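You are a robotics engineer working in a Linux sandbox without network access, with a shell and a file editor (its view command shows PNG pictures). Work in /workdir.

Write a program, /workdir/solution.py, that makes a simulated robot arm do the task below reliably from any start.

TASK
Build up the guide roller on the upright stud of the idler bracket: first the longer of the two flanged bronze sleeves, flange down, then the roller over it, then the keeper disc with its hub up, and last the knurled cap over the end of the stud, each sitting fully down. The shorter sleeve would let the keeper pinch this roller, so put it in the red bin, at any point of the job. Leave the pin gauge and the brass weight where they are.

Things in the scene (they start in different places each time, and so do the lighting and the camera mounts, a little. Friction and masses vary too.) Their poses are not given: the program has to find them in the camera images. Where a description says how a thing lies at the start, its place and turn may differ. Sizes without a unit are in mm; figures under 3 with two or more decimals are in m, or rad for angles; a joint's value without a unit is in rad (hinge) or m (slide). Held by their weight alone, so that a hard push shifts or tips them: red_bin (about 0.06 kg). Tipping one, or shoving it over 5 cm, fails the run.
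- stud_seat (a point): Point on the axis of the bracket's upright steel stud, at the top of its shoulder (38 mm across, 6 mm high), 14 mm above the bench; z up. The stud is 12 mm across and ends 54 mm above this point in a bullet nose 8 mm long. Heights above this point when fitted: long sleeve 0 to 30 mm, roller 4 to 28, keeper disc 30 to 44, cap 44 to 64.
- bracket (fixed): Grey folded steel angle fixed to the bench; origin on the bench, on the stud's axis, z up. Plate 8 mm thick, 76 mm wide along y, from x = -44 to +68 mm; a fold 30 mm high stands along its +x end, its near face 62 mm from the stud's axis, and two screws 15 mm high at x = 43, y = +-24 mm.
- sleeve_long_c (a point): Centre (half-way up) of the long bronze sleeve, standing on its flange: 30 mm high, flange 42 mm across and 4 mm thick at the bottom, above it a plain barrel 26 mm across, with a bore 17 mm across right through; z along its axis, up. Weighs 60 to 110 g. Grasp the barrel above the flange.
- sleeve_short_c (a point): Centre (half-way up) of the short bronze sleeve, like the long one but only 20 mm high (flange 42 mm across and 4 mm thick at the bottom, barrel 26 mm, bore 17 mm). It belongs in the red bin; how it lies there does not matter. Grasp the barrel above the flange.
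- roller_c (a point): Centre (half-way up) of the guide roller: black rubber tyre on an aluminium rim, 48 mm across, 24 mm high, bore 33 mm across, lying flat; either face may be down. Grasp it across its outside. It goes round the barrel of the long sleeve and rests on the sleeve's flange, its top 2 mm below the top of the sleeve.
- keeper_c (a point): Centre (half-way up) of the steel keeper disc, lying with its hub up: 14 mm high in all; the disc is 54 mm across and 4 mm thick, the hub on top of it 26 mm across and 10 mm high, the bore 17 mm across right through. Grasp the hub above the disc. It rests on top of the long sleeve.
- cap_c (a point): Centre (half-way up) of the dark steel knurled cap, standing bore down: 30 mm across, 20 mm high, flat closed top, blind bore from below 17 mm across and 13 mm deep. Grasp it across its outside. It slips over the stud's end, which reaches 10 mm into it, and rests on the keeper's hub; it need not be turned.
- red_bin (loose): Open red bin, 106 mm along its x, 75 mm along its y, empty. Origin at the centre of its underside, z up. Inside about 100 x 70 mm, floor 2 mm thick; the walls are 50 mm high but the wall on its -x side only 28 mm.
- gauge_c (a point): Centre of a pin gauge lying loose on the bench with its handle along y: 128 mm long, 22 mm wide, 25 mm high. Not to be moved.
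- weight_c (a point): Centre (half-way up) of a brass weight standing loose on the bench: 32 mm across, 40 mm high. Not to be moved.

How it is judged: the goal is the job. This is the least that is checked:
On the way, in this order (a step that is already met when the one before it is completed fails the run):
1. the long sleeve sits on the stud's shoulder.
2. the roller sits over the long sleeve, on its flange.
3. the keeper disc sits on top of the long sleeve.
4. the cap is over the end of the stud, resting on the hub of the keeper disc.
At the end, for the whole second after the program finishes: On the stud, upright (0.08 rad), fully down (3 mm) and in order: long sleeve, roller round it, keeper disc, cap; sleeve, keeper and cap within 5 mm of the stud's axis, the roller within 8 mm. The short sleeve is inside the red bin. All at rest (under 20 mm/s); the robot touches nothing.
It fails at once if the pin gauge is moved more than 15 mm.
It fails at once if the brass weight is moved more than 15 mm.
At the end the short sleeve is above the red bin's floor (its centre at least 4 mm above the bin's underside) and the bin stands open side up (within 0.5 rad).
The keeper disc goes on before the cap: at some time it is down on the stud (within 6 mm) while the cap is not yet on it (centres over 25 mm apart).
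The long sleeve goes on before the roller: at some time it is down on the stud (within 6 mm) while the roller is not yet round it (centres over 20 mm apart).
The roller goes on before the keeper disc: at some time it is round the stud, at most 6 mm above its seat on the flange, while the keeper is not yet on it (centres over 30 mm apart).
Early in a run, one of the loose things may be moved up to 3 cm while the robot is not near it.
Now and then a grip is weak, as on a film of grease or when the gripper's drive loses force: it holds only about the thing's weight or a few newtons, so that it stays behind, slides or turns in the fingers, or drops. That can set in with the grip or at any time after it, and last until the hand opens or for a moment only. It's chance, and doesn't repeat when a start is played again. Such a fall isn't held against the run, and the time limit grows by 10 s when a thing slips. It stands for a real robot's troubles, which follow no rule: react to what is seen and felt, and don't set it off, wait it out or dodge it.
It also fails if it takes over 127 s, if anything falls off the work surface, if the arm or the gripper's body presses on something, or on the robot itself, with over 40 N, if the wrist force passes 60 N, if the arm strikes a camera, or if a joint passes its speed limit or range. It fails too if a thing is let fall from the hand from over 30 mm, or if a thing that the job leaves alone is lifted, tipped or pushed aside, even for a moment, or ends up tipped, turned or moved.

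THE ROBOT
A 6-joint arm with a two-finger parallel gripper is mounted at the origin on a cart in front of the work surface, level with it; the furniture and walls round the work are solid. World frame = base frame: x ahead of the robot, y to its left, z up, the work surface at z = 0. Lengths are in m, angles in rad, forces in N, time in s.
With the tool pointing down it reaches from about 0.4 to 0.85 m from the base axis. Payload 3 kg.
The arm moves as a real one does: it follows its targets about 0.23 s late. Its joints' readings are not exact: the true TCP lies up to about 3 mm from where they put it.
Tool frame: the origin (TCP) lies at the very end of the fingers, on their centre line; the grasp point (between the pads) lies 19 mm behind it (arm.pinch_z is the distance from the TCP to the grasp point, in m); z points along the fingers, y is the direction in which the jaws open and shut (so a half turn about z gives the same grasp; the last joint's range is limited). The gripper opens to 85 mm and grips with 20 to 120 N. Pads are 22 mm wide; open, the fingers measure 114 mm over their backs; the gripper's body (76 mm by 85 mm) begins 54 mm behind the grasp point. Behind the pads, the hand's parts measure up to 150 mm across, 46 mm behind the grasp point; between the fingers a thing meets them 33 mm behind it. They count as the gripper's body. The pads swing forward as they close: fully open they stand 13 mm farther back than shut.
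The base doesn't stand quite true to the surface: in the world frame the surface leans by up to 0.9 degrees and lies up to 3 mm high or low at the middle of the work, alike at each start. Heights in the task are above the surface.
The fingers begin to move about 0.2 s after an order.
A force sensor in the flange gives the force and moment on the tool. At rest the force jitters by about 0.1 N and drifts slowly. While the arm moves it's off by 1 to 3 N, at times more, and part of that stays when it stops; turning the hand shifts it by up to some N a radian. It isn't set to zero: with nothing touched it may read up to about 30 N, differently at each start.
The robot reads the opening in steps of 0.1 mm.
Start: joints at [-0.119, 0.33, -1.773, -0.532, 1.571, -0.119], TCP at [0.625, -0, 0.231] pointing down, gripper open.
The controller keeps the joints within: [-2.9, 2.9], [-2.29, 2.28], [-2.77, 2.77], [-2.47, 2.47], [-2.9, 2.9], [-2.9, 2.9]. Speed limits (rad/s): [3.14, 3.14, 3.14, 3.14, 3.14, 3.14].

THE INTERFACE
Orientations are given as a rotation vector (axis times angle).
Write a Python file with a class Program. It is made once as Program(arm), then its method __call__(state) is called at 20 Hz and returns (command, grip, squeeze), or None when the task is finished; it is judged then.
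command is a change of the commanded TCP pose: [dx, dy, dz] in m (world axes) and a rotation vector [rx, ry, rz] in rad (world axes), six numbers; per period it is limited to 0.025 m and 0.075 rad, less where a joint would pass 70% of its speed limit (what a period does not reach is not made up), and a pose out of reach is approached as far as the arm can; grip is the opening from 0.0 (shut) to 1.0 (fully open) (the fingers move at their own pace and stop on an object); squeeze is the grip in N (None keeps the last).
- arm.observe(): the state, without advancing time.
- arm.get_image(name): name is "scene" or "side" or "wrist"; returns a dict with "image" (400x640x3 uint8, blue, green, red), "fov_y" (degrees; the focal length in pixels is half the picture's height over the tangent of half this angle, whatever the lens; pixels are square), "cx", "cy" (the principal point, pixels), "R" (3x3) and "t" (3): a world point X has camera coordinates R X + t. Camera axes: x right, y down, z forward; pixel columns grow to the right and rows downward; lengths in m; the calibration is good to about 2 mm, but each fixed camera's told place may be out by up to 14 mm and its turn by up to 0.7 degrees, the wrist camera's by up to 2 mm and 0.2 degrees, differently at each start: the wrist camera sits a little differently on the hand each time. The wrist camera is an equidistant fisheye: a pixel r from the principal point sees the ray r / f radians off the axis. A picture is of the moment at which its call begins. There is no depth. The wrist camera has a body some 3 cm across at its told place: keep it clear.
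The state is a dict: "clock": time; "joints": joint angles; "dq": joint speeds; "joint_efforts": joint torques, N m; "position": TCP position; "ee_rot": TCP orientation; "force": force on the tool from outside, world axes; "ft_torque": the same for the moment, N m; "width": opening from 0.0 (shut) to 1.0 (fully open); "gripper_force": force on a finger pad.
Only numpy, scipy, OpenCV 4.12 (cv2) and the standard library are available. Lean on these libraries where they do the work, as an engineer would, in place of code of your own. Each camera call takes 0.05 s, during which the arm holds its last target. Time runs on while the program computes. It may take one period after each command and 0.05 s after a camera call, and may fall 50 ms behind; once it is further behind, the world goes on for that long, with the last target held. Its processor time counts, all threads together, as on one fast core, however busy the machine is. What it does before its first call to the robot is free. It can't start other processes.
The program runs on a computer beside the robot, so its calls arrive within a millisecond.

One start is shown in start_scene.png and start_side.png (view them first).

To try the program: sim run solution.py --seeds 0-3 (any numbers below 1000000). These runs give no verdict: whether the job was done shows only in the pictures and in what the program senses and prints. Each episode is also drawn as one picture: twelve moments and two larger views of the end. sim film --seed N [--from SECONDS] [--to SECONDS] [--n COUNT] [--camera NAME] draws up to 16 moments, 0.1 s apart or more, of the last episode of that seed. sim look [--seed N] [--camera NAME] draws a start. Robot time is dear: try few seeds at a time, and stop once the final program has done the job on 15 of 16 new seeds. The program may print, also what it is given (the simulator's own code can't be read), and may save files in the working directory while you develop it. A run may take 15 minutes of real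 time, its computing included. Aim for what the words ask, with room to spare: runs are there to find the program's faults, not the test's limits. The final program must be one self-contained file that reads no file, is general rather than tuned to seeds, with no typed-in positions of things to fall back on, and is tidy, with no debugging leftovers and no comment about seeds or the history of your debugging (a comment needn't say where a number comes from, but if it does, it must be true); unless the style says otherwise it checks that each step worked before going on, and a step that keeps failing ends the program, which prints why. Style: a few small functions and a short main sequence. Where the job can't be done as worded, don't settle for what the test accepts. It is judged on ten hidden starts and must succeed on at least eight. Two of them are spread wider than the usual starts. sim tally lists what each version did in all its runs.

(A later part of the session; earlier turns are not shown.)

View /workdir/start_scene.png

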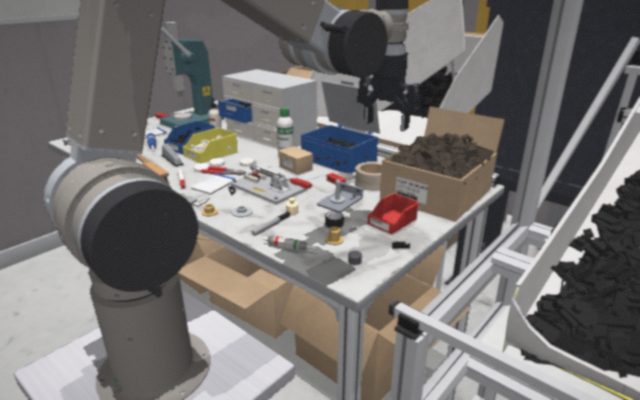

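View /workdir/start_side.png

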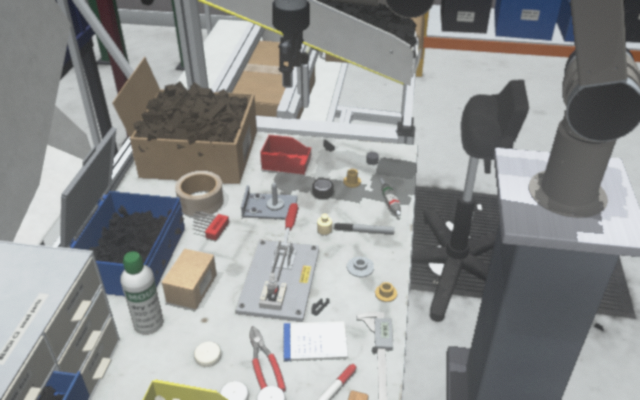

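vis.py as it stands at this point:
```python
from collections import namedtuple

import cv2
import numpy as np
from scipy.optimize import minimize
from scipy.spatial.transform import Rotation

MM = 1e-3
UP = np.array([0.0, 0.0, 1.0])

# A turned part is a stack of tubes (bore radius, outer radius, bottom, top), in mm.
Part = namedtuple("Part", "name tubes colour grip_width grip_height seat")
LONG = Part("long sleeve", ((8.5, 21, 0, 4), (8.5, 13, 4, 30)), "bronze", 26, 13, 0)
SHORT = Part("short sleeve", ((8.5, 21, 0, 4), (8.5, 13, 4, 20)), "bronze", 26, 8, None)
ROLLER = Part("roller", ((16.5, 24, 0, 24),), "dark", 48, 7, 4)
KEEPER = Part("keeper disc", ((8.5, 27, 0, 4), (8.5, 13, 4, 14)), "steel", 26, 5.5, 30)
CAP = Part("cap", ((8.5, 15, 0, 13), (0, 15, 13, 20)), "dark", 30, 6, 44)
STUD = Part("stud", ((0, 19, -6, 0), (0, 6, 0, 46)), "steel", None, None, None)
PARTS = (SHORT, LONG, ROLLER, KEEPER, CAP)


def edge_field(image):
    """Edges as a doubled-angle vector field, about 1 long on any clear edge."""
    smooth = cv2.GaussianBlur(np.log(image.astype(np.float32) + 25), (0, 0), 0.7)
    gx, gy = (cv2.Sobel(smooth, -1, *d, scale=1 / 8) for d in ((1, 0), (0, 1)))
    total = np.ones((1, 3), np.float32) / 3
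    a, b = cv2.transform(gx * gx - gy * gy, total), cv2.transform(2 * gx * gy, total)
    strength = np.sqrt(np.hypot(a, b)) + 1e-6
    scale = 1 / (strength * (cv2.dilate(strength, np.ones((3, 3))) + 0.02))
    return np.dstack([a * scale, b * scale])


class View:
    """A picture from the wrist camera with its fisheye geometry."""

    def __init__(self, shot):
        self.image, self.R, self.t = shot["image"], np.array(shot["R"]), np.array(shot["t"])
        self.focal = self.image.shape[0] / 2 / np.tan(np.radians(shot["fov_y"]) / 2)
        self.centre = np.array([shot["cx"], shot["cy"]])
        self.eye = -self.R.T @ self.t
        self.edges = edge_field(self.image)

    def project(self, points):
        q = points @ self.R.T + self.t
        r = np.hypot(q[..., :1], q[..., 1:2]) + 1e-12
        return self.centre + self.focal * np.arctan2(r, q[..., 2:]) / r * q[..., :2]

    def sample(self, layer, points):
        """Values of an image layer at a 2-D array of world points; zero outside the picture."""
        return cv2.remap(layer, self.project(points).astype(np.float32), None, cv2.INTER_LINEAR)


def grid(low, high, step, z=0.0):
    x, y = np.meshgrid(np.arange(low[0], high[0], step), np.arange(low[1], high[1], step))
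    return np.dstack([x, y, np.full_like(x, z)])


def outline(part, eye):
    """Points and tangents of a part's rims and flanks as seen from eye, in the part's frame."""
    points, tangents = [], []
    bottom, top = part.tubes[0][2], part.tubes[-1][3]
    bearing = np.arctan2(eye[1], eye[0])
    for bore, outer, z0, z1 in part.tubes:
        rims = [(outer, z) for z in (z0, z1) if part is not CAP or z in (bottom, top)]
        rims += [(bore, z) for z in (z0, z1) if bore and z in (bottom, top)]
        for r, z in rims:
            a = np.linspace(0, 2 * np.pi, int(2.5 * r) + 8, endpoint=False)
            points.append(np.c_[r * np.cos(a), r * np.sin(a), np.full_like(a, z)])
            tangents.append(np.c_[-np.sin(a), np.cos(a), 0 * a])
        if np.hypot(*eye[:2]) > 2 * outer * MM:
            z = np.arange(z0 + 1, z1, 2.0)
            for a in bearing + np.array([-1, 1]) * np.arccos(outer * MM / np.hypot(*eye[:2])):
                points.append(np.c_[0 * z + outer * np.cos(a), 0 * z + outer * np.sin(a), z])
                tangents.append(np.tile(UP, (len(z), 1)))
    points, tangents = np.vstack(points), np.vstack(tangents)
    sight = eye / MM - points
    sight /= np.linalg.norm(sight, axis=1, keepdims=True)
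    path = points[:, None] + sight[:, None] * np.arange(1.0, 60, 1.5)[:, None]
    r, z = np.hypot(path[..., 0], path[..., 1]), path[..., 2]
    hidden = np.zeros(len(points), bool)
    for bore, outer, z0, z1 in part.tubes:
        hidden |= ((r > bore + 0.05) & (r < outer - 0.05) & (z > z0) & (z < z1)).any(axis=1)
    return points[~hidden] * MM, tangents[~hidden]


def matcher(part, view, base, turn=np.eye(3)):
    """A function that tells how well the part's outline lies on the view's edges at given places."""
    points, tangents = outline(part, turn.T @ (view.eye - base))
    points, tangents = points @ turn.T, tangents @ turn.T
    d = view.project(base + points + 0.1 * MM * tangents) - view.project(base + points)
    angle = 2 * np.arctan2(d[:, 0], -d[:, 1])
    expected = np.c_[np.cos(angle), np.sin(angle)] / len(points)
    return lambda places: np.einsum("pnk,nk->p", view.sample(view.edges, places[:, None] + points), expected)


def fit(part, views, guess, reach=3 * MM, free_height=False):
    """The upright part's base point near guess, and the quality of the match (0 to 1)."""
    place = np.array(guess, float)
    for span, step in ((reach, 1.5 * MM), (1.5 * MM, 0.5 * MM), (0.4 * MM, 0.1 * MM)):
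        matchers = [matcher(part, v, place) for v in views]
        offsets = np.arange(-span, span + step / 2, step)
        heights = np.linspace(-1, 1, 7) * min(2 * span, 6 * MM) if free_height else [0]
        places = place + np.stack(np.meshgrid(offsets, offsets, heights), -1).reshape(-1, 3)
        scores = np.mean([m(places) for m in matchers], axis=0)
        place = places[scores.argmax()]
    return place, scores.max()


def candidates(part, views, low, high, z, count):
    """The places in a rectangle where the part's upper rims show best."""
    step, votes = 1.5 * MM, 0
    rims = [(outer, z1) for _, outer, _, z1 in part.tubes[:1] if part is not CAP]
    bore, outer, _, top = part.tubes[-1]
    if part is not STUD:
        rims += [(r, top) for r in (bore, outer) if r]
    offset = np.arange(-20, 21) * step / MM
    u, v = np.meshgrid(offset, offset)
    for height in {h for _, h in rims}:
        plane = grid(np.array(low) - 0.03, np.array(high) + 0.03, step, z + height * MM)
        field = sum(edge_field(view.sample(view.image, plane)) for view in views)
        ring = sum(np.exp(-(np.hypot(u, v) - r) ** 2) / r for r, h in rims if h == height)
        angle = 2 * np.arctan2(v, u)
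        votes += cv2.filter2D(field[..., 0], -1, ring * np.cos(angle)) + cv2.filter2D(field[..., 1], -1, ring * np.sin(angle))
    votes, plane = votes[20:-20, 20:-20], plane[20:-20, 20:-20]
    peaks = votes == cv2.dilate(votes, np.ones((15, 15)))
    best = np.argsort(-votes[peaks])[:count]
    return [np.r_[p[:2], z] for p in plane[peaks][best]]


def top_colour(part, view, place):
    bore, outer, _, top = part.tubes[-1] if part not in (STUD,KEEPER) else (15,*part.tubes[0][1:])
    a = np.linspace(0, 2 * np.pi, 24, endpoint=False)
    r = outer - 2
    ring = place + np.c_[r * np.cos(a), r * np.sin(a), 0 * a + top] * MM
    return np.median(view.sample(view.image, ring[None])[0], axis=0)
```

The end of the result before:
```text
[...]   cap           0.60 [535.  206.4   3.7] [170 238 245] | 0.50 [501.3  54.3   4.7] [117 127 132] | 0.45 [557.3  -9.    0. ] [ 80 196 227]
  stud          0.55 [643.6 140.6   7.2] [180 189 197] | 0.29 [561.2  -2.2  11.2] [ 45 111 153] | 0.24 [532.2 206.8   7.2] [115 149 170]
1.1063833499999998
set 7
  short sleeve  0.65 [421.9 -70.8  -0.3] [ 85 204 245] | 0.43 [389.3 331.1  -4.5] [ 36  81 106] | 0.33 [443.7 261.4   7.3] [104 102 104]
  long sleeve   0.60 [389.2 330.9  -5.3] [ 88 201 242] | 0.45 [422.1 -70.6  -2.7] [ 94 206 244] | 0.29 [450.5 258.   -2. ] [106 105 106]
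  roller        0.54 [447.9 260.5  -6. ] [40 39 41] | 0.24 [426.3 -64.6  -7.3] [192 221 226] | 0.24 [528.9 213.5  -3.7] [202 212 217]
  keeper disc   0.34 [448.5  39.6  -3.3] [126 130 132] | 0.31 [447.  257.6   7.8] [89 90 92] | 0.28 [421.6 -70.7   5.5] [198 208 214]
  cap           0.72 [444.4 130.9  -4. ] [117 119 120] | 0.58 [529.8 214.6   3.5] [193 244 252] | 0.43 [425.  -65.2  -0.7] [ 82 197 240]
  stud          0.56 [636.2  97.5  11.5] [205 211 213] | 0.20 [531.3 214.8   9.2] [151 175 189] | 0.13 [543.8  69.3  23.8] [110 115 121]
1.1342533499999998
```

```bash
cd /workdir; cat > solution.py <<'E'
"""Builds the guide roller on the idler bracket's stud and bins the spare short sleeve.

Things are found by matching their known outlines to edges in the wrist camera's pictures.
The motions are generators that yield one command per control period.
"""
from collections import namedtuple

import cv2
import numpy as np
from scipy.spatial.transform import Rotation

MM = 1e-3
PERIOD = 0.05
UP = np.array([0.0, 0.0, 1.0])
FULL_OPENING = 85 * MM
SQUEEZE = 30.0
CARRY_HEIGHT = 0.105
TRIES = 4
SEARCH_AREA = np.array([[0.345, -0.14], [0.74, 0.43]])
SURVEY_POSES = ((0.58, 0.10, 0.20), (0.44, 0.30, 0.20), (0.44, 0.13, 0.20), (0.44, -0.04, 0.20))

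# A turned part is a stack of tubes (bore radius, outer radius, bottom, top). All sizes are in mm:
# grip_height is that of the fingertips over the part's base, seat that of its base over the shoulder.
Part = namedtuple("Part", "name tubes colour grip_width grip_height seat")
LONG = Part("long sleeve", ((8.5, 21, 0, 4), (8.5, 13, 4, 30)), "bronze", 26, 13, 0)
SHORT = Part("short sleeve", ((8.5, 21, 0, 4), (8.5, 13, 4, 20)), "bronze", 26, 8, None)
ROLLER = Part("roller", ((16.5, 24, 0, 24),), "dark", 48, 8, 4)
KEEPER = Part("keeper disc", ((8.5, 27, 0, 4), (8.5, 13, 4, 14)), "steel", 26, 5, 30)
CAP = Part("cap", ((0, 15, 0, 20),), "dark", 30, 6, 44)
STUD = Part("stud", ((0, 19, 8, 14), (0, 6, 14, 60)), "steel", None, None, None)
SHOULDER, STUD_TIP = 14 * MM, 68 * MM


class Failure(Exception):
    """A step did not work."""


# ---------------------------------------------------------------- vision

def edge_field(image):
    """Edges as a doubled-angle vector field, about 1 long on any clear edge."""
    smooth = cv2.GaussianBlur(np.log(image.astype(np.float32) + 25), (0, 0), 0.7)
    gx, gy = (cv2.Sobel(smooth, -1, *d, scale=1 / 8) for d in ((1, 0), (0, 1)))
    mean = np.full((1, 3), 1 / 3, np.float32)
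    a, b = cv2.transform(gx * gx - gy * gy, mean), cv2.transform(2 * gx * gy, mean)
    strength = np.sqrt(cv2.magnitude(a, b)) + 1e-6
    scale = 1 / (strength * (cv2.dilate(strength, np.ones((3, 3))) + 0.02))
    return cv2.merge([a * scale, b * scale])


class View:
    """A picture from the wrist camera with its fisheye geometry."""

    def __init__(self, shot):
        self.image, self.R, self.t = shot["image"], np.array(shot["R"]), np.array(shot["t"])
        self.focal = self.image.shape[0] / 2 / np.tan(np.radians(shot["fov_y"]) / 2)
        self.centre = np.array([shot["cx"], shot["cy"]])
        self.eye = -self.R.T @ self.t
        self.edges = edge_field(self.image)

    def project(self, points):
        q = (points.reshape(-1, 3) @ self.R.T + self.t).astype(np.float32)
        r = np.sqrt(q[:, 0] ** 2 + q[:, 1] ** 2) + 1e-9
        pixels = q[:, :2] * (self.focal * np.arctan2(r, q[:, 2]) / r)[:, None] + self.centre
        return pixels.reshape(*points.shape[:-1], 2)

    def sample(self, layer, points):
        """Values of an image layer at a 2-D array of world points; zero outside the picture."""
        return cv2.remap(layer, self.project(points).astype(np.float32), None, cv2.INTER_LINEAR)

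    def sees(self, points):
        """Whether points lie in the part of the picture that the open hand leaves clear."""
        u, v = np.moveaxis(self.project(points), -1, 0)
        return (u > 20) & (u < 620) & (v > 15) & (v < np.where(abs(u - 345) < 65, 295, 235))


def nearest_views(views, place, count):
    clear = [v for v in views if v.sees(place)]
    return sorted(clear, key=lambda v: np.linalg.norm(v.eye - place))[:count]


def grid(low, high, step, z):
    x, y = np.meshgrid(np.arange(low[0], high[0], step), np.arange(low[1], high[1], step))
    return np.dstack([x, y, np.full_like(x, z)])


def circle(radius, z, count):
    a = np.linspace(0, 2 * np.pi, count, endpoint=False)
    return np.c_[radius * np.cos(a), radius * np.sin(a), np.full(count, z)]


def outline(part, eye):
    """Points and tangents of a part's rims and flanks as seen from eye, in the part's frame."""
    eye, points, tangents = eye / MM, [], []
    ends = part.tubes[0][2], part.tubes[-1][3]
    bearing, distance = np.arctan2(eye[1], eye[0]), np.hypot(eye[0], eye[1])
    for bore, outer, z0, z1 in part.tubes:
        for r, z in [(outer, z0), (outer, z1)] + [(bore, z) for z in (z0, z1) if bore and z in ends]:
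            points.append(circle(r, z, int(2.5 * r) + 8))
            tangents.append(np.cross(UP, points[-1]) / r)
        if distance > 2 * outer:
            z = np.arange(z0 + 1, z1, 2.0)
            for a in bearing + np.array([-1, 1]) * np.arccos(outer / distance):
                points.append(np.outer(z, UP) + [outer * np.cos(a), outer * np.sin(a), 0])
                tangents.append(np.tile(UP, (len(z), 1)))
    points, tangents = np.vstack(points), np.vstack(tangents)
    sight = (eye - points) / np.linalg.norm(eye - points, axis=1, keepdims=True)
    path = points[:, None] + sight[:, None] * np.arange(1.0, 60, 1.5)[:, None]
    r, z = np.hypot(path[..., 0], path[..., 1]), path[..., 2]
    hidden = np.zeros(len(points), bool)
    for bore, outer, z0, z1 in part.tubes:
        hidden |= ((r >= bore * 1.01) & (r < outer * 0.99) & (z > z0) & (z < z1)).any(axis=1)
    return points[~hidden] * MM, tangents[~hidden]


def match(part, view, places, turn=np.eye(3)):
    """How well (0 to 1) the part's outline lies on the view's edges at each of some close places."""
    middle = places.mean(axis=0)
    points, tangents = (a @ turn.T for a in outline(part, turn.T @ (view.eye - middle)))
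    d = view.project(middle + points + 0.2 * MM * tangents) - view.project(middle + points)
    angle = 2 * np.arctan2(d[:, 0], -d[:, 1])
    expected = np.c_[np.cos(angle), np.sin(angle)].ravel() / len(points)
    return view.sample(view.edges, places[:, None] + points).reshape(len(places), -1) @ expected


def fit(part, views, guess, reach=4.5 * MM, rise=0.0):
    """The upright part's base point, within reach of guess and rise of its height, and its match."""
    place = np.array(guess, float)
    for span, step, climb in ((reach, 1.5 * MM, rise), (1.5 * MM, 0.5 * MM, min(rise, 3 * MM)),
                              (0.45 * MM, 0.15 * MM, min(rise, MM))):
        offsets = np.arange(-span, span + step / 2, step)
        heights = np.linspace(-climb, climb, 7 if rise else 1)
        places = place + np.stack(np.meshgrid(offsets, offsets, heights), -1).reshape(-1, 3)
        scores = np.mean([match(part, view, places) for view in views], axis=0)
        place = places[scores.argmax()]
    return place, scores.max()


def has_colour(part, view, place):
    """Whether the part's top face, if it stood at place, would show its colour."""
    _, radius, _, top = part.tubes[0 if part.colour == "steel" else -1]
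    face, around = (np.median(view.sample(view.image, place + circle(r, z, 24)[None] * MM)[0], axis=0) + 1
                    for r, z in ((radius - 2, top), (radius + 15, 0)))
    if part.colour == "bronze":
        return face[2] > 1.4 * face[0] and face[1] > 0.55 * face[2]
    neutral = face.max() < 1.25 * face.min()
    brightness = face.mean() / around.mean()
    return neutral and (brightness < 0.9 if part.colour == "dark" else brightness > 0.5)


def candidates(part, views, area, z):
    """Places in an area where a rim like the part's shows, the clearest first."""
    _, radius, _, top = part.tubes[0]
    plane = grid(area[0] - 0.03, area[1] + 0.03, 1.5 * MM, z + top * MM)
    u, v = np.meshgrid(*[np.arange(-20, 21) * 1.5] * 2)
    ring = np.exp(-((np.hypot(u, v) - radius) / 1.5) ** 2 + 2j * np.arctan2(v, u))
    votes = 0
    for view in views:
        a, b = cv2.split(edge_field(view.sample(view.image, plane)))
        votes = np.maximum(votes, (cv2.filter2D(a, -1, ring.real) + cv2.filter2D(b, -1, ring.imag)) * view.sees(plane))
    peaks = (votes == cv2.dilate(votes, np.ones((15, 15)))) & (votes > 0.1 * abs(ring).sum())
    return [np.r_[p[:2], z] for p in plane[peaks][np.argsort(-votes[peaks])]]


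def find(part, views, area, z=0.0, taken=()):
    """The base point of the part standing upright in an area, or None."""
    found = []
    for guess in candidates(part, views, area, z):
        near = nearest_views(views, guess, 2)
        if not near or any(np.hypot(*(guess - p)[:2]) < 0.03 for p in taken) or not has_colour(part, near[0], guess):
            continue
        place, score = fit(part, near, guess, rise=6 * MM)
        twin = {LONG: SHORT, SHORT: LONG}.get(part)
        if twin is None or score > fit(twin, near, place, 3 * MM, 6 * MM)[1]:
            found.append((score, place))
        if len(found) == 3:
            break
    score, place = max(found, key=lambda f: f[0], default=(0, None))
    return place if score > 0.3 else None


def find_bin(views, area):
    """The centre of the red bin and the direction of its long side."""
    plane = grid(*area, 2 * MM, 0.04)
    red, seen = 0, 0
    for view in views:
        b, g, r = cv2.split(view.sample(view.image, plane).astype(np.float32))
        clear = view.sees(plane)
        red, seen = red + (clear & (r > 1.5 * g) & (r > 1.5 * b)), seen + clear
    mask = ((red > 0) & (red > 0.7 * seen)).astype(np.uint8)
    mask = cv2.morphologyEx(mask, cv2.MORPH_CLOSE, np.ones((3, 3)))
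    mask = cv2.morphologyEx(mask, cv2.MORPH_OPEN, cv2.getStructuringElement(cv2.MORPH_ELLIPSE, (21, 21)))
    contours = cv2.findContours(mask, cv2.RETR_EXTERNAL, cv2.CHAIN_APPROX_SIMPLE)[0]
    if not contours:
        raise Failure("the red bin is not to be seen")
    centre, size, angle = cv2.minAreaRect(max(contours, key=cv2.contourArea))
    heading = np.radians(angle + 90 * (size[1] > size[0]))
    return np.r_[area[0] + np.array(centre) * 2 * MM, 0], heading


def clearest_yaw(views, place, inner, own_radius):
    """The hand's yaw that keeps the fingers, from radius inner outwards, farthest from other things.

    An edge counts only if all views show it, which leaves out the arm's moving shadow.
    """
    plane = grid(place[:2] - 0.085, place[:2] + 0.085, MM, place[2] + 0.012)
    edges = [np.linalg.norm(edge_field(v.sample(v.image, plane)), axis=2) * v.sees(plane) for v in views]
    clutter = np.min([cv2.dilate(e, np.ones((3, 3))) for e in edges], axis=0) > 0.5
    x, y = (plane - place)[clutter].T[:2] / MM
    outside = np.hypot(x, y) > own_radius
    x, y = x[outside], y[outside]
    yaws = np.radians(np.arange(-90, 91, 7.5))[:, None]
    across, along = abs(x * np.cos(yaws) + y * np.sin(yaws)), abs(y * np.cos(yaws) - x * np.sin(yaws))
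    gap = np.hypot(np.maximum(across - 13, 0), np.maximum(along - inner - 16, 0))
    cost = np.exp(-gap / 6).sum(axis=1) + 6 * abs(yaws[:, 0])
    return yaws[cost.argmin(), 0]


# ---------------------------------------------------------------- motion

class Hand:
    """The arm's commanded pose, always pointing down, and what its sensors say."""

    def __init__(self, arm):
        self.arm, self.state = arm, arm.observe()
        self.target, self.yaw, self.opening = self.position, 0.0, FULL_OPENING

    @property
    def position(self):
        return np.array(self.state["position"])

    @property
    def turn(self):
        return Rotation.from_rotvec(self.yaw * UP).as_matrix()

    @property
    def width(self):
        return self.state["width"] * FULL_OPENING

    def look(self):
        self.state = self.arm.observe()
        return View(self.arm.get_image("wrist"))

    def step(self, target=None, yaw=None):
        target = self.target if target is None else target
        yaw = self.yaw if yaw is None else yaw
        command = np.r_[target - self.target, 0, 0, yaw - self.yaw]
        self.target, self.yaw = target, yaw
        yield command, self.opening / FULL_OPENING, SQUEEZE

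    def move(self, goal, yaw=None, speed=0.35, within=1.5 * MM):
        """Moves along a straight line and waits until the arm has followed."""
        start, yaw0, goal = self.target, self.yaw, np.array(goal, float)
        yaw = yaw0 if yaw is None else yaw
        distance = np.linalg.norm(goal - start)
        duration = max(1.5 * distance / speed, 1.5 * np.sqrt(distance), abs(yaw - yaw0) / 0.95, PERIOD)
        for u in np.linspace(0, 1, int(np.ceil(duration / PERIOD)) + 1)[1:]:
            s = u * u * (3 - 2 * u)
            yield from self.step(start + s * (goal - start), yaw0 + s * (yaw - yaw0))
        for _ in range(20):
            if np.linalg.norm(self.position - goal) < within and abs(self.state["dq"][5]) < 0.05:
                break
            yield from self.step()

    def wait(self, seconds):
        for _ in range(round(seconds / PERIOD)):
            yield from self.step()

    def lower(self, z, speed, rest_force):
        """Goes down to z; on a touch, stops there and returns the force felt."""
        for _ in range(int((self.target[2] - z) / speed / PERIOD) + 12):
            force = self.state["force"] - rest_force
            if np.linalg.norm(force) > 6:
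                yield from self.step(np.r_[self.target[:2], self.position[2] + 0.5 * MM])
                return force
            if self.position[2] < z + 1.0 * MM:
                break
            yield from self.step(np.r_[self.target[:2], max(z, self.target[2] - speed * PERIOD)])
        return None

    def set_fingers(self, opening):
        """Opens or shuts the fingers and waits until they have stopped."""
        self.opening = opening
        yield from self.wait(0.3)
        for _ in range(30):
            before = self.width
            yield from self.wait(0.1)
            if abs(self.width - before) < 0.25 * MM:
                break


def at_height(place, z):
    return np.r_[place[:2], z]


def pad_retreat(opening):
    """How far the fingertips stand behind the TCP at an opening."""
    return 13 * MM * (opening / FULL_OPENING) ** 2.5


def around(place, radius):
    return np.array([place[:2] - radius, place[:2] + radius])


# ---------------------------------------------------------------- the job

def survey(hand):
    views = [hand.look()]
    for pose in SURVEY_POSES:
        yield from hand.move(pose, 0.0, speed=0.45, within=6 * MM)
        views.append(hand.look())
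    return views


def look_twice(hand, place, z):
    """Two views of a place from different sides; the hand ends nearly over it."""
    views = []
    for offset in ((0.015, 0.03, 0.025), (0, -0.015, 0)):
        yield from hand.move(at_height(place, z) + offset, 0.0, within=4 * MM)
        views.append(hand.look())
    return views


def pick(hand, part, place):
    opening = (part.grip_width + 14) * MM
    hand.opening = FULL_OPENING
    views = yield from look_twice(hand, place, 0.125)
    seen = find(part, views, around(place, 0.04), place[2])
    if seen is None:
        raise Failure(f"the {part.name} is not where it was")
    place = fit(part, views, at_height(seen, place[2]))[0]
    yaw = clearest_yaw(views, place, opening / MM / 2, part.tubes[0][1] + 5)
    hand.opening = opening
    yield from hand.move(at_height(place, 0.075), yaw)
    view = hand.look()
    p2, score = fit(part, [view], place)
    print(part.name, "seen", seen / MM, place / MM, p2 / MM, score, "yaw", np.degrees(yaw))
    place = p2
    rest = hand.state["force"]
    z = place[2] + part.grip_height * MM - pad_retreat(part.grip_width * MM)
    yield from hand.lower(z + 0.008, 0.06, rest)
    touch = yield from hand.lower(place[2] - 0.005 if part is not ROLLER and part is not CAP else z, 0.01, rest)
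    print(" touch", touch, (hand.position - place) / MM)
    yield from hand.move(at_height(place, z if touch is None else hand.position[2] + (part.grip_height - 4) * MM + pad_retreat(opening) - pad_retreat(part.grip_width * MM)))
    yield from hand.set_fingers(0.0)
    view = hand.look()
    p3, score = fit(part, [view], place)
    grip = hand.turn.T @ (p3 - hand.position)
    print(" held", hand.width / MM, hand.state["gripper_force"], grip / MM, score)
    yield from hand.move(at_height(place, CARRY_HEIGHT), within=5 * MM)
    view = hand.look()
    p4, score = fit(part, [view], hand.position + hand.turn @ grip)
    print(" lifted", hand.turn.T @ (p4 - hand.position) / MM, score)
    return grip


def job(hand):
    views = yield from survey(hand)
    places = {}
    for part in (STUD, LONG, SHORT, ROLLER, CAP, KEEPER):
        places[part] = find(part, views, SEARCH_AREA, taken=list(places.values()))
        print(part.name, places[part], hand.arm.observe()["clock"])
    bin_centre, _ = find_bin(views, SEARCH_AREA)
    grip = yield from pick(hand, SHORT, places[SHORT])
    yield from hand.move(at_height(bin_centre, 0.13) + [0, -0.05, 0], np.pi / 2)
    bin_centre, heading = find_bin([hand.look()], around(bin_centre, 0.11))
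    print("bin", bin_centre, np.degrees(heading))
    yaw = (heading + np.pi / 2) % np.pi
    yield from hand.move(at_height(bin_centre, 0.08), yaw)
    touch = yield from hand.lower(places[STUD][2] + 0.01 - grip[2], 0.05, hand.state["force"])
    yield from hand.set_fingers(0.036)
    yield from hand.move(at_height(bin_centre, CARRY_HEIGHT), within=0.01)
    hand.opening = FULL_OPENING
    views = yield from look_twice(hand, places[STUD], 0.11)
    stud, score = fit(STUD, views, places[STUD], rise=3 * MM)
    print("stud", stud, score, fit(STUD, views[1:], places[STUD]))
    for part in (LONG, ROLLER, KEEPER, CAP):
        grip = yield from pick(hand, part, places[part])
        yield from hand.move(at_height(stud - grip, CARRY_HEIGHT), 0.0)
        p4, score = fit(part, [hand.look()], hand.position + grip)
        print(" over", (p4 - hand.position) / MM, score, (p4 - stud) / MM)
        rest = hand.state["force"]
        z = stud[2] + SHOULDER + part.seat * MM - grip[2]
        touch = yield from hand.lower(z + 0.006, 0.03, rest)
        if touch is None:
            touch = yield from hand.lower(z - 0.006, 0.01, rest)
        print(" seat", touch, (hand.position[2] - z) / MM, hand.state["clock"])
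        yield from hand.set_fingers((part.grip_width + 14) * MM)
        yield from hand.move(at_height(stud, CARRY_HEIGHT), within=3 * MM)
        p5, score = fit(part, [hand.look()], stud + (SHOULDER + part.seat * MM) * UP)
        print(" placed", (p5 - stud) / MM, score)


class Program:
    def __init__(self, arm):
        self.hand = Hand(arm)
        self.steps = job(self.hand)

    def __call__(self, state):
        self.hand.state = state
        try:
            return next(self.steps, None)
        except Failure as failure:
            print("Stopped:", failure)
            return None
E
cat > hook.py <<'E'

import pickle as _pk, glob as _gl
np.set_printoptions(precision=2, suppress=True, linewidth=200)
_P = Program
class _Arm:
    def __init__(s, a): s.a = a; s.shots = []; s.pinch_z = a.pinch_z
    def observe(s): return s.a.observe()
    def get_image(s, n):
        st = s.a.observe(); c = s.a.get_image(n); s.shots.append(dict(c, st=st, cam=n)); return c
class Program(_P):
    def __init__(s, arm):
        s._a = _Arm(arm); s._log = []; s._f = 'd/r%03d.pkl' % len(_gl.glob('d/r*.pkl')); print(s._f); s._save(); super().__init__(s._a)
    def _save(s): _pk.dump((s._a.shots, s._log), open(s._f, 'wb'))
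    def __call__(s, st):
        try: r = super().__call__(st)
        except Exception: s._save(); raise
        s._log.append((st, s.hand.target.copy(), s.hand.yaw, s.hand.opening))
        if r is None or len(s._log) % 400 == 0: s._save()
        return r
E
cat > go.sh <<'E'
cat solution.py hook.py > dev.py; sim run dev.py --seeds $1
E
sh go.sh 11
```

```text
seed 11: ran (82.06 s, 1.61 s of it while the program computed)
  peaks (forces smoothed over 0.04 s; joint_speed as a share of its limit): {'wrist_N': 17.43, 'joint_speed': 0.49}
  printed:
    d/r000.pkl
    stud [0.63 0.15 0.  ] 4.5083
    long sleeve [ 0.48  0.11 -0.  ] 5.0917
    short sleeve [ 0.46  0.04 -0.  ] 5.4083
    roller [ 0.44  0.36 -0.01] 5.4917
    cap [ 0.48 -0.03 -0.  ] 5.5667
    keeper disc [ 0.41  0.26 -0.  ] 5.8
    short sleeve seen [458.5  41.2  -7. ] [459.5   41.35  -2.67] [461.5   42.    -2.67] 0.6431202096208074 yaw 45.0
     touch [-2.44  1.38 10.38] [-1.2  -0.62  0.7 ]
     held 23.807962529274004 30.963990985492273 [ 0.66 -1.29 -6.69] 0.4859588911251925
     lifted [ 0.66 -1.29 -6.69] 0.4767460183531097
    bin [0.63 0.04 0.  ] 180.0
    stud [ 0.63  0.15 -0.  ] 0.5629093652201442 (array([0.63, 0.15, 0.  ]), np.float64(0.550260698713251))
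    long sleeve seen [480.85 112.8   -6.67] [481.5  112.95  -4.33] [482.65 113.45  -4.33] 0.644778714857846 yaw 14.999999999999998
     touch [-3.47  1.34  8.48] [-0.35 -0.38  2.68]
     held 24.014988290398126 31.804129178635776 [  0.88  -1.56 -13.9 ] 0.5193433227054854
     lifted [  0.74  -1.52 -13.9 ] 0.5004675168435377
     over [  0.73  -1.56 -13.9 ] 0.5001216649696237 [-0.05 -0.18 96.06]
     seat [-1.53  0.75  8.81] 1.244348489431845 35.925
     placed [-1.15 -0.85 14.  ] 0.591611630269122
    roller seen [439.65 355.95 -11.  ] [440.   355.95 -10.  ] [442.15 355.8  -10.  ] 0.671470558234053 yaw 45.0
     touch None [-1.93  0.19  5.8 ]
     held 46.06323185011709 29.71505539597274 [-1.06 -2.3  -5.77] 0.5476753915342045
     lifted [-0.74 -2.19 -5.77] 0.5239006870325688
     over [-0.76 -2.15 -5.77] 0.4985328666253154 [  0.22   0.8  104.11]
     seat [-1.64 -0.24 10.74] -2.9859280285209655 52.275
     placed [ 2.35  0.35 18.  ] 0.5899645798912165
    keeper disc seen [408.05 260.65 -10.  ] [409.55 261.65  -2.  ] [411.55 260.8   -2.  ] 0.3922388974258886 yaw 22.5
     touch [-2.45 -1.39  9.47] [-1.1   1.17 -0.67]
     held 24.014988290398126 29.314884915947914 [ 1.55 -1.19 -2.44] 0.32658469432533854
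     lifted [ 2.26 -0.78 -2.44] 0.3419851004891575
     over [ 1.4  -0.69 -2.44] 0.3181788464258289 [ -0.21   0.81 107.44]
     seat [-2.49 -0.45 10.83] 5.126985416782796 66.8583
     placed [-1.15 -0.65 44.  ] 0.6134070090225294
    cap seen [475.65 -33.2   -4.33] [476.45 -33.05  -1.67] [478.15 -32.05  -1.67] 0.667022624334846 yaw 37.5
     touch None [-1.47 -0.95  5.96]
     held 28.155503512880557 29.536291798576713 [ 0.21 -0.53 -6.75] 0.5169178652878539
     lifted [ 0.33 -0.62 -6.75] 0.48748438188363036
     over [ 0.36 -0.53 -6.75] 0.45157871630577223 [  0.44  -0.13 103.23]
     seat [-1.09  1.55  7.14] 3.4602042499972185 79.5583
     placed [-0.85 -1.5  58.  ] 0.6934005746810921
seed 11 drawn, picture: /workdir/pics/film_10_11.png
1 run
```

View /workdir/pics/film_10_11.png

```bash
cd /workdir; cat > show.py <<'E'
import sys,pickle,cv2,numpy as np
S,L=pickle.load(open('d/r%03d.pkl'%int(sys.argv[1]),'rb'))
t0=float(sys.argv[2]) if len(sys.argv)>2 else 0; t1=float(sys.argv[3]) if len(sys.argv)>3 else 999
full=len(sys.argv)>4
ims=[]
for i,c in enumerate(S):
    t=c['st']['clock']
    if t0<=t<=t1:
        im=c['image'].copy() if full else c['image'][80:340,210:480].copy(); cv2.putText(im,f"{i} {t:.1f}",(3,15),0,.5,(255,0,0),2); ims.append(im)
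n=3 if full else 7
while len(ims)%n: ims.append(0*ims[0])
cv2.imwrite('m.png',np.vstack([np.hstack(ims[i:i+n]) for i in range(0,len(ims),n)]))
E
python3 show.py 0 6; python3 -c "
import pickle,numpy as np
np.set_printoptions(precision=2,suppress=True,linewidth=200)
S,L=pickle.load(open('d/r000.pkl','rb'))
for st,p,y,o in L:
  if 11.5<st['clock']<14.5 or 35<st['clock']<37: print(round(st['clock'],2),p*1e3,(st['position']-p)*1e3,st['force'],round(st['width']*85,1),round(st['gripper_force'],1))
"
```

View /workdir/m.png

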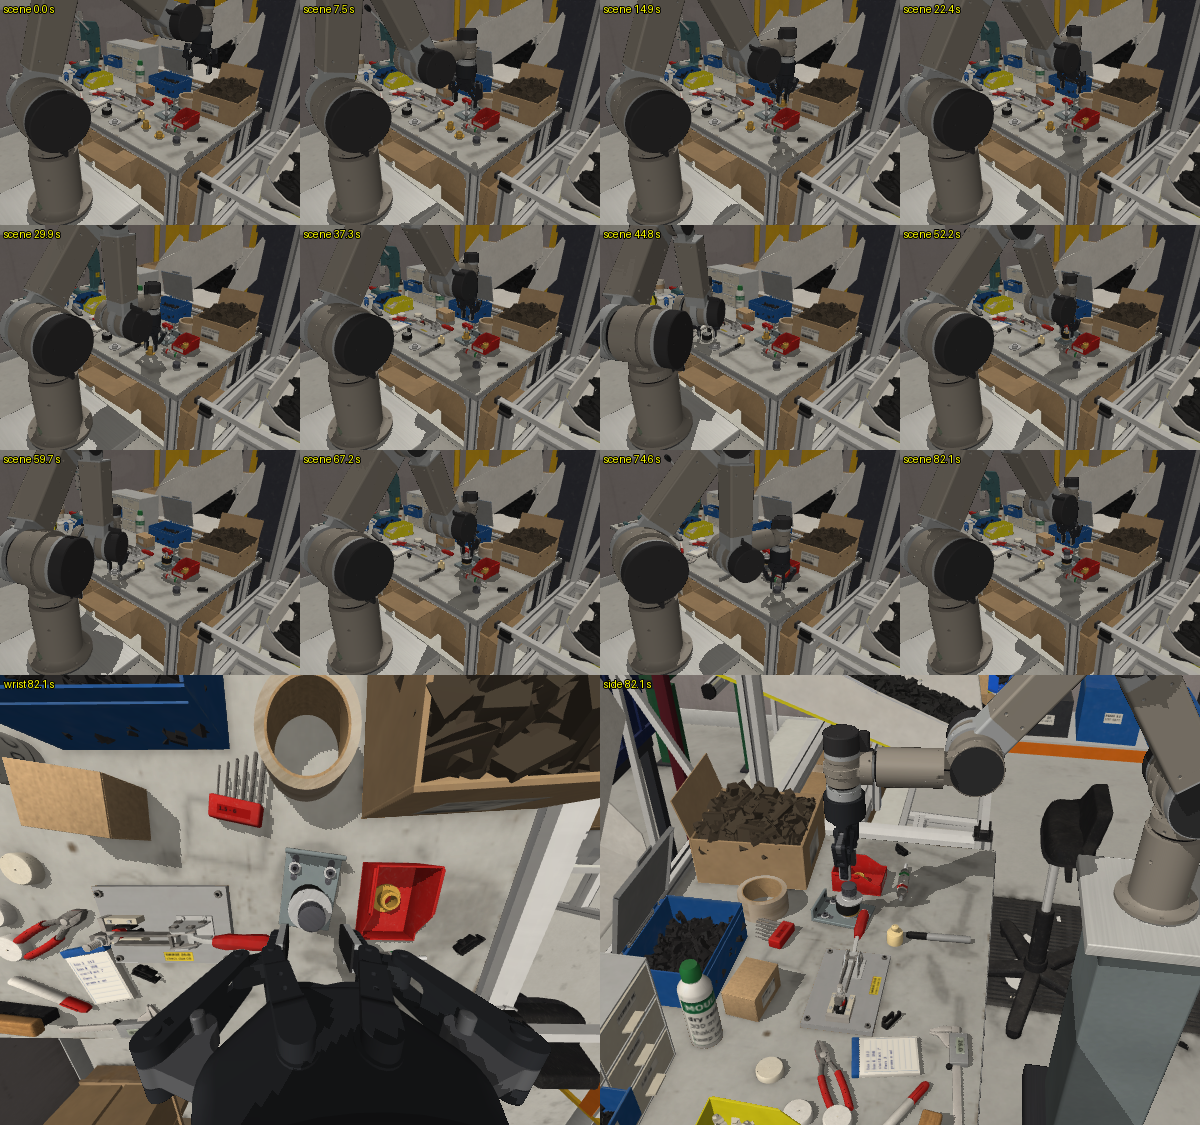

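```text
11.53 [459.5   41.35   2.66] [0.25 0.05 3.26] [-4.72  3.73 -4.18] 40.0 0.0
11.57 [459.5   41.35   2.16] [0.24 0.05 3.26] [-4.76  3.82 -4.65] 40.0 0.0
11.62 [459.5   41.35   1.66] [0.25 0.05 3.26] [-4.45  3.94 -4.33] 40.0 0.0
11.68 [459.5   41.35   1.16] [0.24 0.04 3.26] [-4.65  4.36 -4.33] 40.0 0.0
11.72 [459.5   41.35   0.66] [0.24 0.05 3.26] [-4.66  4.   -3.94] 40.0 0.0
11.78 [459.5   41.35   0.16] [0.24 0.05 3.26] [-4.72  4.08 -3.57] 40.0 0.0
11.82 [459.5   41.35  -0.34] [0.24 0.05 3.26] [-4.59  3.76 -3.59] 40.0 0.0
11.88 [459.5   41.35  -0.84] [0.24 0.05 3.26] [-4.87  3.61 -4.01] 40.0 0.0
11.93 [459.5   41.35  -1.34] [0.24 0.05 3.26] [-4.76  4.25 -4.12] 40.0 0.0
11.97 [459.5   41.35  -1.84] [0.24 0.05 3.25] [-4.7   3.79 -3.59] 40.0 0.0
12.03 [459.5   41.35  -2.34] [0.24 0.05 3.25] [-4.57  4.37 -3.34] 40.0 0.0
12.07 [459.5   41.35  -2.84] [0.25 0.05 3.26] [-4.48  4.55 -3.82] 40.0 0.0
12.12 [459.5   41.35  -3.34] [0.24 0.05 3.26] [-4.33  4.12 -3.6 ] 40.0 0.0
12.18 [459.5   41.35  -3.84] [0.25 0.05 3.26] [-5.21  4.05 -3.87] 40.0 0.0
12.22 [459.5   41.35  -4.34] [0.25 0.05 3.26] [-5.04  3.49 -3.25] 40.0 0.1
12.28 [459.5   41.35  -4.84] [0.32 0.04 3.33] [-5.51  3.35 -0.92] 40.0 2.0
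12.32 [459.5   41.35  -1.26] [ 0.54  0.03 -0.5 ] [-7.8   4.17  6.3 ] 40.1 5.3
12.38 [460.02  41.52  -0.07] [ 0.28 -0.13 -1.9 ] [-9.17  4.84 11.87] 40.1 8.1
12.43 [460.98  41.83   2.15] [-0.47 -0.46 -4.17] [-9.08  5.2  13.01] 40.1 8.7
12.47 [461.5   42.     3.34] [-0.97 -0.64 -5.34] [-9.02  5.48 13.1 ] 40.1 8.6
12.53 [461.5   42.     3.34] [-0.98 -0.63 -5.35] [-9.02  5.54 12.9 ] 40.1 8.6
12.57 [461.5   42.     3.34] [-0.77 -0.66 -4.77] [-4.88  4.26 -1.99] 40.1 1.7
12.62 [461.5   42.     3.34] [-1.17 -0.65 -4.49] [-5.17  3.87 -4.44] 40.0 0.0
12.68 [461.5   42.     3.34] [-1.42 -0.36 -3.88] [-4.99  3.78 -5.66] 40.0 0.0
12.72 [461.5   42.     3.34] [-1.06 -0.11 -2.93] [-4.91  3.91 -4.86] 40.0 0.0
12.78 [461.5   42.     3.34] [-0.48  0.   -1.92] [-5.02  3.66 -4.53] 40.0 0.0
12.82 [461.5   42.     3.34] [-0.18  0.06 -1.18] [-4.8   4.02 -4.64] 40.0 0.0
12.88 [461.5   42.     3.34] [-0.02  0.1  -0.67] [-5.15  4.61 -4.79] 40.0 0.0
12.93 [461.5   42.     3.34] [ 0.09  0.11 -0.29] [-5.44  4.76 -5.29] 40.0 0.0
12.97 [461.5   42.     3.34] [ 0.17  0.11 -0.01] [-5.06  4.73 -5.4 ] 40.0 0.0
13.03 [461.5   42.     3.34] [0.21 0.11 0.18] [-5.05  4.7  -5.05] 40.0 0.0
13.07 [461.5   42.     3.34] [0.25 0.1  0.31] [-5.14  4.8  -5.48] 34.2 0.0
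13.12 [461.5   42.     3.34] [0.27 0.1  0.41] [-5.1   4.98 -5.01] 26.8 0.0
13.18 [461.5   42.     3.34] [0.39 0.1  0.62] [-5.25  4.72 -4.15] 23.8 31.1
13.22 [461.5   42.     3.34] [0.4  0.1  0.64] [-5.23  4.62 -5.39] 23.8 31.0
13.28 [461.5   42.     3.34] [0.4  0.09 0.66] [-5.2   4.61 -5.43] 23.8 31.0
13.32 [461.5   42.     6.18] [ 0.42  0.1  -2.16] [-4.75  4.62 -5.82] 23.8 31.0
13.43 [461.5   42.    13.91] [ 0.3   0.1  -9.96] [-4.45  4.47 -3.5 ] 23.8 31.2
13.47 [461.5  42.   25.3] [  0.27   0.1  -21.27] [-5.27  4.36 -6.17] 23.8 31.0
13.53 [461.5   42.    39.12] [  0.43   0.09 -34.23] [-5.58  3.89 -5.76] 23.8 31.0
13.57 [461.5   42.    54.17] [  1.15   0.04 -46.47] [-5.76  3.41 -6.86] 23.8 31.0
13.62 [461.5   42.    69.21] [  2.41  -0.05 -56.23] [-5.17  3.93 -6.6 ] 23.8 31.0
13.68 [461.5   42.    83.04] [  3.97  -0.16 -62.19] [-5.07  4.29 -6.66] 23.8 31.0
13.72 [461.5   42.    94.43] [  5.43  -0.26 -63.51] [-5.36  3.92 -6.37] 23.8 31.0
13.78 [461.5   42.   102.15] [  6.33  -0.32 -59.69] [-4.88  5.23 -5.56] 23.8 31.0
13.82 [461.5  42.  105. ] [  6.31  -0.32 -50.5 ] [-5.7   4.68 -5.72] 23.8 31.0
13.88 [461.5  42.  105. ] [  5.34  -0.25 -38.91] [-2.96  4.27 -5.18] 23.8 31.0
13.93 [461.5  42.  105. ] [  3.68  -0.13 -28.69] [-4.42  4.94 -4.53] 23.8 31.0
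13.97 [461.5  42.  105. ] [  1.99  -0.01 -20.42] [-4.15  3.68 -5.29] 23.8 31.0
14.03 [461.5  42.  105. ] [  1.41   0.03 -13.71] [-4.94  4.78 -4.3 ] 23.8 31.0
14.07 [461.5  42.  105. ] [ 1.06  0.05 -8.87] [-4.79  3.76 -3.95] 23.8 31.0
14.12 [461.5  42.  105. ] [ 0.72  0.07 -5.64] [-5.21  4.14 -5.38] 23.8 31.0
14.18 [463.15  41.42 105.25] [-1.17  0.67 -3.76] [-4.94  4.34 -4.97] 23.8 31.0
14.28 [467.83  39.78 105.96] [-6.12  2.33 -2.2 ] [-5.11  4.7  -5.13] 23.8 31.0
14.32 [475.14  37.22 107.06] [-13.41   4.88  -2.71] [-5.46  4.33 -5.64] 23.8 31.0
14.38 [484.68  33.88 108.5 ] [-22.46   8.2   -3.71] [-5.95  3.78 -5.8 ] 23.8 31.0
14.43 [496.03  29.9  110.22] [-32.23  12.06  -4.7 ] [-6.22  4.13 -6.33] 23.8 31.0
14.47 [508.8   25.43 112.14] [-41.56  16.29  -4.78] [-6.09  4.42 -5.76] 23.8 31.0
35.02 [624.27 148.06  30.23] [-0.3  -0.01  2.49] [-5.79  3.96 -4.95] 24.0 31.4
35.08 [624.27 148.06  30.23] [-0.36 -0.02  1.65] [-5.89  4.03 -4.86] 24.0 31.4
35.12 [624.27 148.06  30.23] [-0.4  -0.02  1.08] [-5.98  4.87 -4.92] 24.0 31.4
35.17 [624.27 148.06  29.73] [-0.41 -0.03  1.22] [-6.21  4.25 -4.81] 24.0 31.4
35.23 [624.27 148.06  29.23] [-0.42 -0.02  1.48] [-6.11  4.66 -4.41] 24.0 31.4
35.27 [624.27 148.06  28.73] [-0.43 -0.03  1.81] [-5.74  4.05 -4.56] 24.0 31.4
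35.33 [624.27 148.06  28.23] [-0.44 -0.03  2.09] [-5.79  4.07 -4.67] 24.0 31.4
35.38 [624.27 148.06  27.73] [-0.45 -0.03  2.31] [-5.88  3.95 -4.59] 24.0 31.4
35.42 [624.27 148.06  27.23] [-0.48 -0.03  2.43] [-6.36  3.98 -5.08] 24.0 31.4
35.48 [624.27 148.06  26.73] [-0.52 -0.04  2.5 ] [-6.09  3.7  -4.99] 24.0 31.4
35.52 [624.27 148.06  26.23] [-0.55 -0.04  2.54] [-6.    3.79 -5.23] 24.0 31.4
35.58 [624.27 148.06  25.73] [-0.6  -0.05  2.54] [-6.32  4.8  -5.18] 24.0 31.4
35.62 [624.27 148.06  25.23] [-0.65 -0.05  2.54] [-6.17  4.59 -5.16] 24.0 31.4
35.67 [624.27 148.06  24.73] [-0.69 -0.06  2.52] [-6.51  4.6  -4.91] 24.0 31.4
35.73 [624.27 148.06  24.23] [-0.74 -0.07  2.49] [-6.26  4.22 -4.82] 24.0 31.4
35.77 [624.27 148.06  23.73] [-0.79 -0.08  2.47] [-6.19  3.57 -4.77] 24.0 31.4
35.83 [624.27 148.06  23.23] [-0.84 -0.08  2.43] [-5.93  4.05 -4.8 ] 24.0 31.4
35.88 [624.27 148.06  26.02] [-0.62 -0.05 -0.5 ] [-7.92  3.74  3.85] 24.0 32.3
35.92 [624.27 148.06  26.02] [-0.36 -0.02 -0.54] [-9.63  3.43 10.22] 24.0 33.0
35.98 [624.27 148.06  26.02] [-0.19 -0.   -0.55] [-9.61  2.98 10.42] 24.0 33.1
36.02 [624.27 148.06  26.02] [-0.19  0.   -0.55] [-9.41  2.97  9.79] 24.0 33.0
36.08 [624.27 148.06  26.02] [-0.18 -0.   -0.54] [-9.7   2.98  9.89] 24.0 33.0
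36.12 [624.27 148.06  26.02] [-0.17 -0.   -0.53] [-9.42  2.78  9.88] 24.0 33.0
36.17 [624.27 148.06  26.02] [-0.23 -0.   -0.61] [-5.63  3.3  -3.32] 29.9 0.0
36.23 [624.27 148.06  26.02] [-0.27 -0.01 -0.65] [-6.28  3.6  -4.11] 37.2 0.0
36.27 [624.27 148.06  26.02] [-0.28 -0.01 -0.65] [-6.66  3.78 -4.93] 40.0 0.0
36.33 [624.27 148.06  26.02] [-0.27 -0.01 -0.65] [-6.48  3.49 -4.65] 40.0 0.0
36.38 [624.27 148.06  26.02] [-0.26 -0.01 -0.64] [-6.71  3.73 -4.26] 40.0 0.0
36.42 [624.3  148.01  28.73] [-0.25  0.05 -3.33] [-7.37  3.75 -5.35] 40.0 0.0
36.48 [624.38 147.86  35.99] [  0.16   0.26 -10.22] [-6.25  3.17 -4.22] 40.0 0.0
36.52 [624.5  147.66  46.5 ] [ -0.18   0.43 -21.01] [-6.03  3.66 -4.32] 40.0 0.0
36.58 [624.64 147.41  58.96] [ -0.9    0.61 -33.93] [-6.43  3.49 -5.77] 40.0 0.0
36.62 [624.78 147.15  72.06] [ -1.3    0.84 -45.33] [-6.33  3.68 -6.06] 40.0 0.0
36.67 [624.92 146.9   84.52] [ -1.18   1.11 -53.06] [-6.64  2.67 -6.16] 40.0 0.0
36.73 [625.04 146.7   95.03] [ -0.94   1.36 -56.42] [-5.85  3.73 -5.93] 40.0 0.0
36.77 [625.12 146.55 102.29] [ -0.93   1.51 -55.09] [-5.65  2.64 -5.51] 40.0 0.0
36.83 [625.15 146.5  105.  ] [ -0.79   1.59 -48.08] [-5.82  1.56 -5.5 ] 40.0 0.0
36.88 [625.15 146.5  105.  ] [ -0.35   1.64 -37.68] [-6.76  3.03 -4.51] 40.0 0.0
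36.92 [625.15 146.5  105.  ] [ -0.02   1.68 -27.87] [-6.29  3.1  -4.53] 40.0 0.0
36.98 [625.15 146.5  105.  ] [  0.14   1.7  -19.67] [-6.79  4.69 -4.59] 40.0 0.0
```

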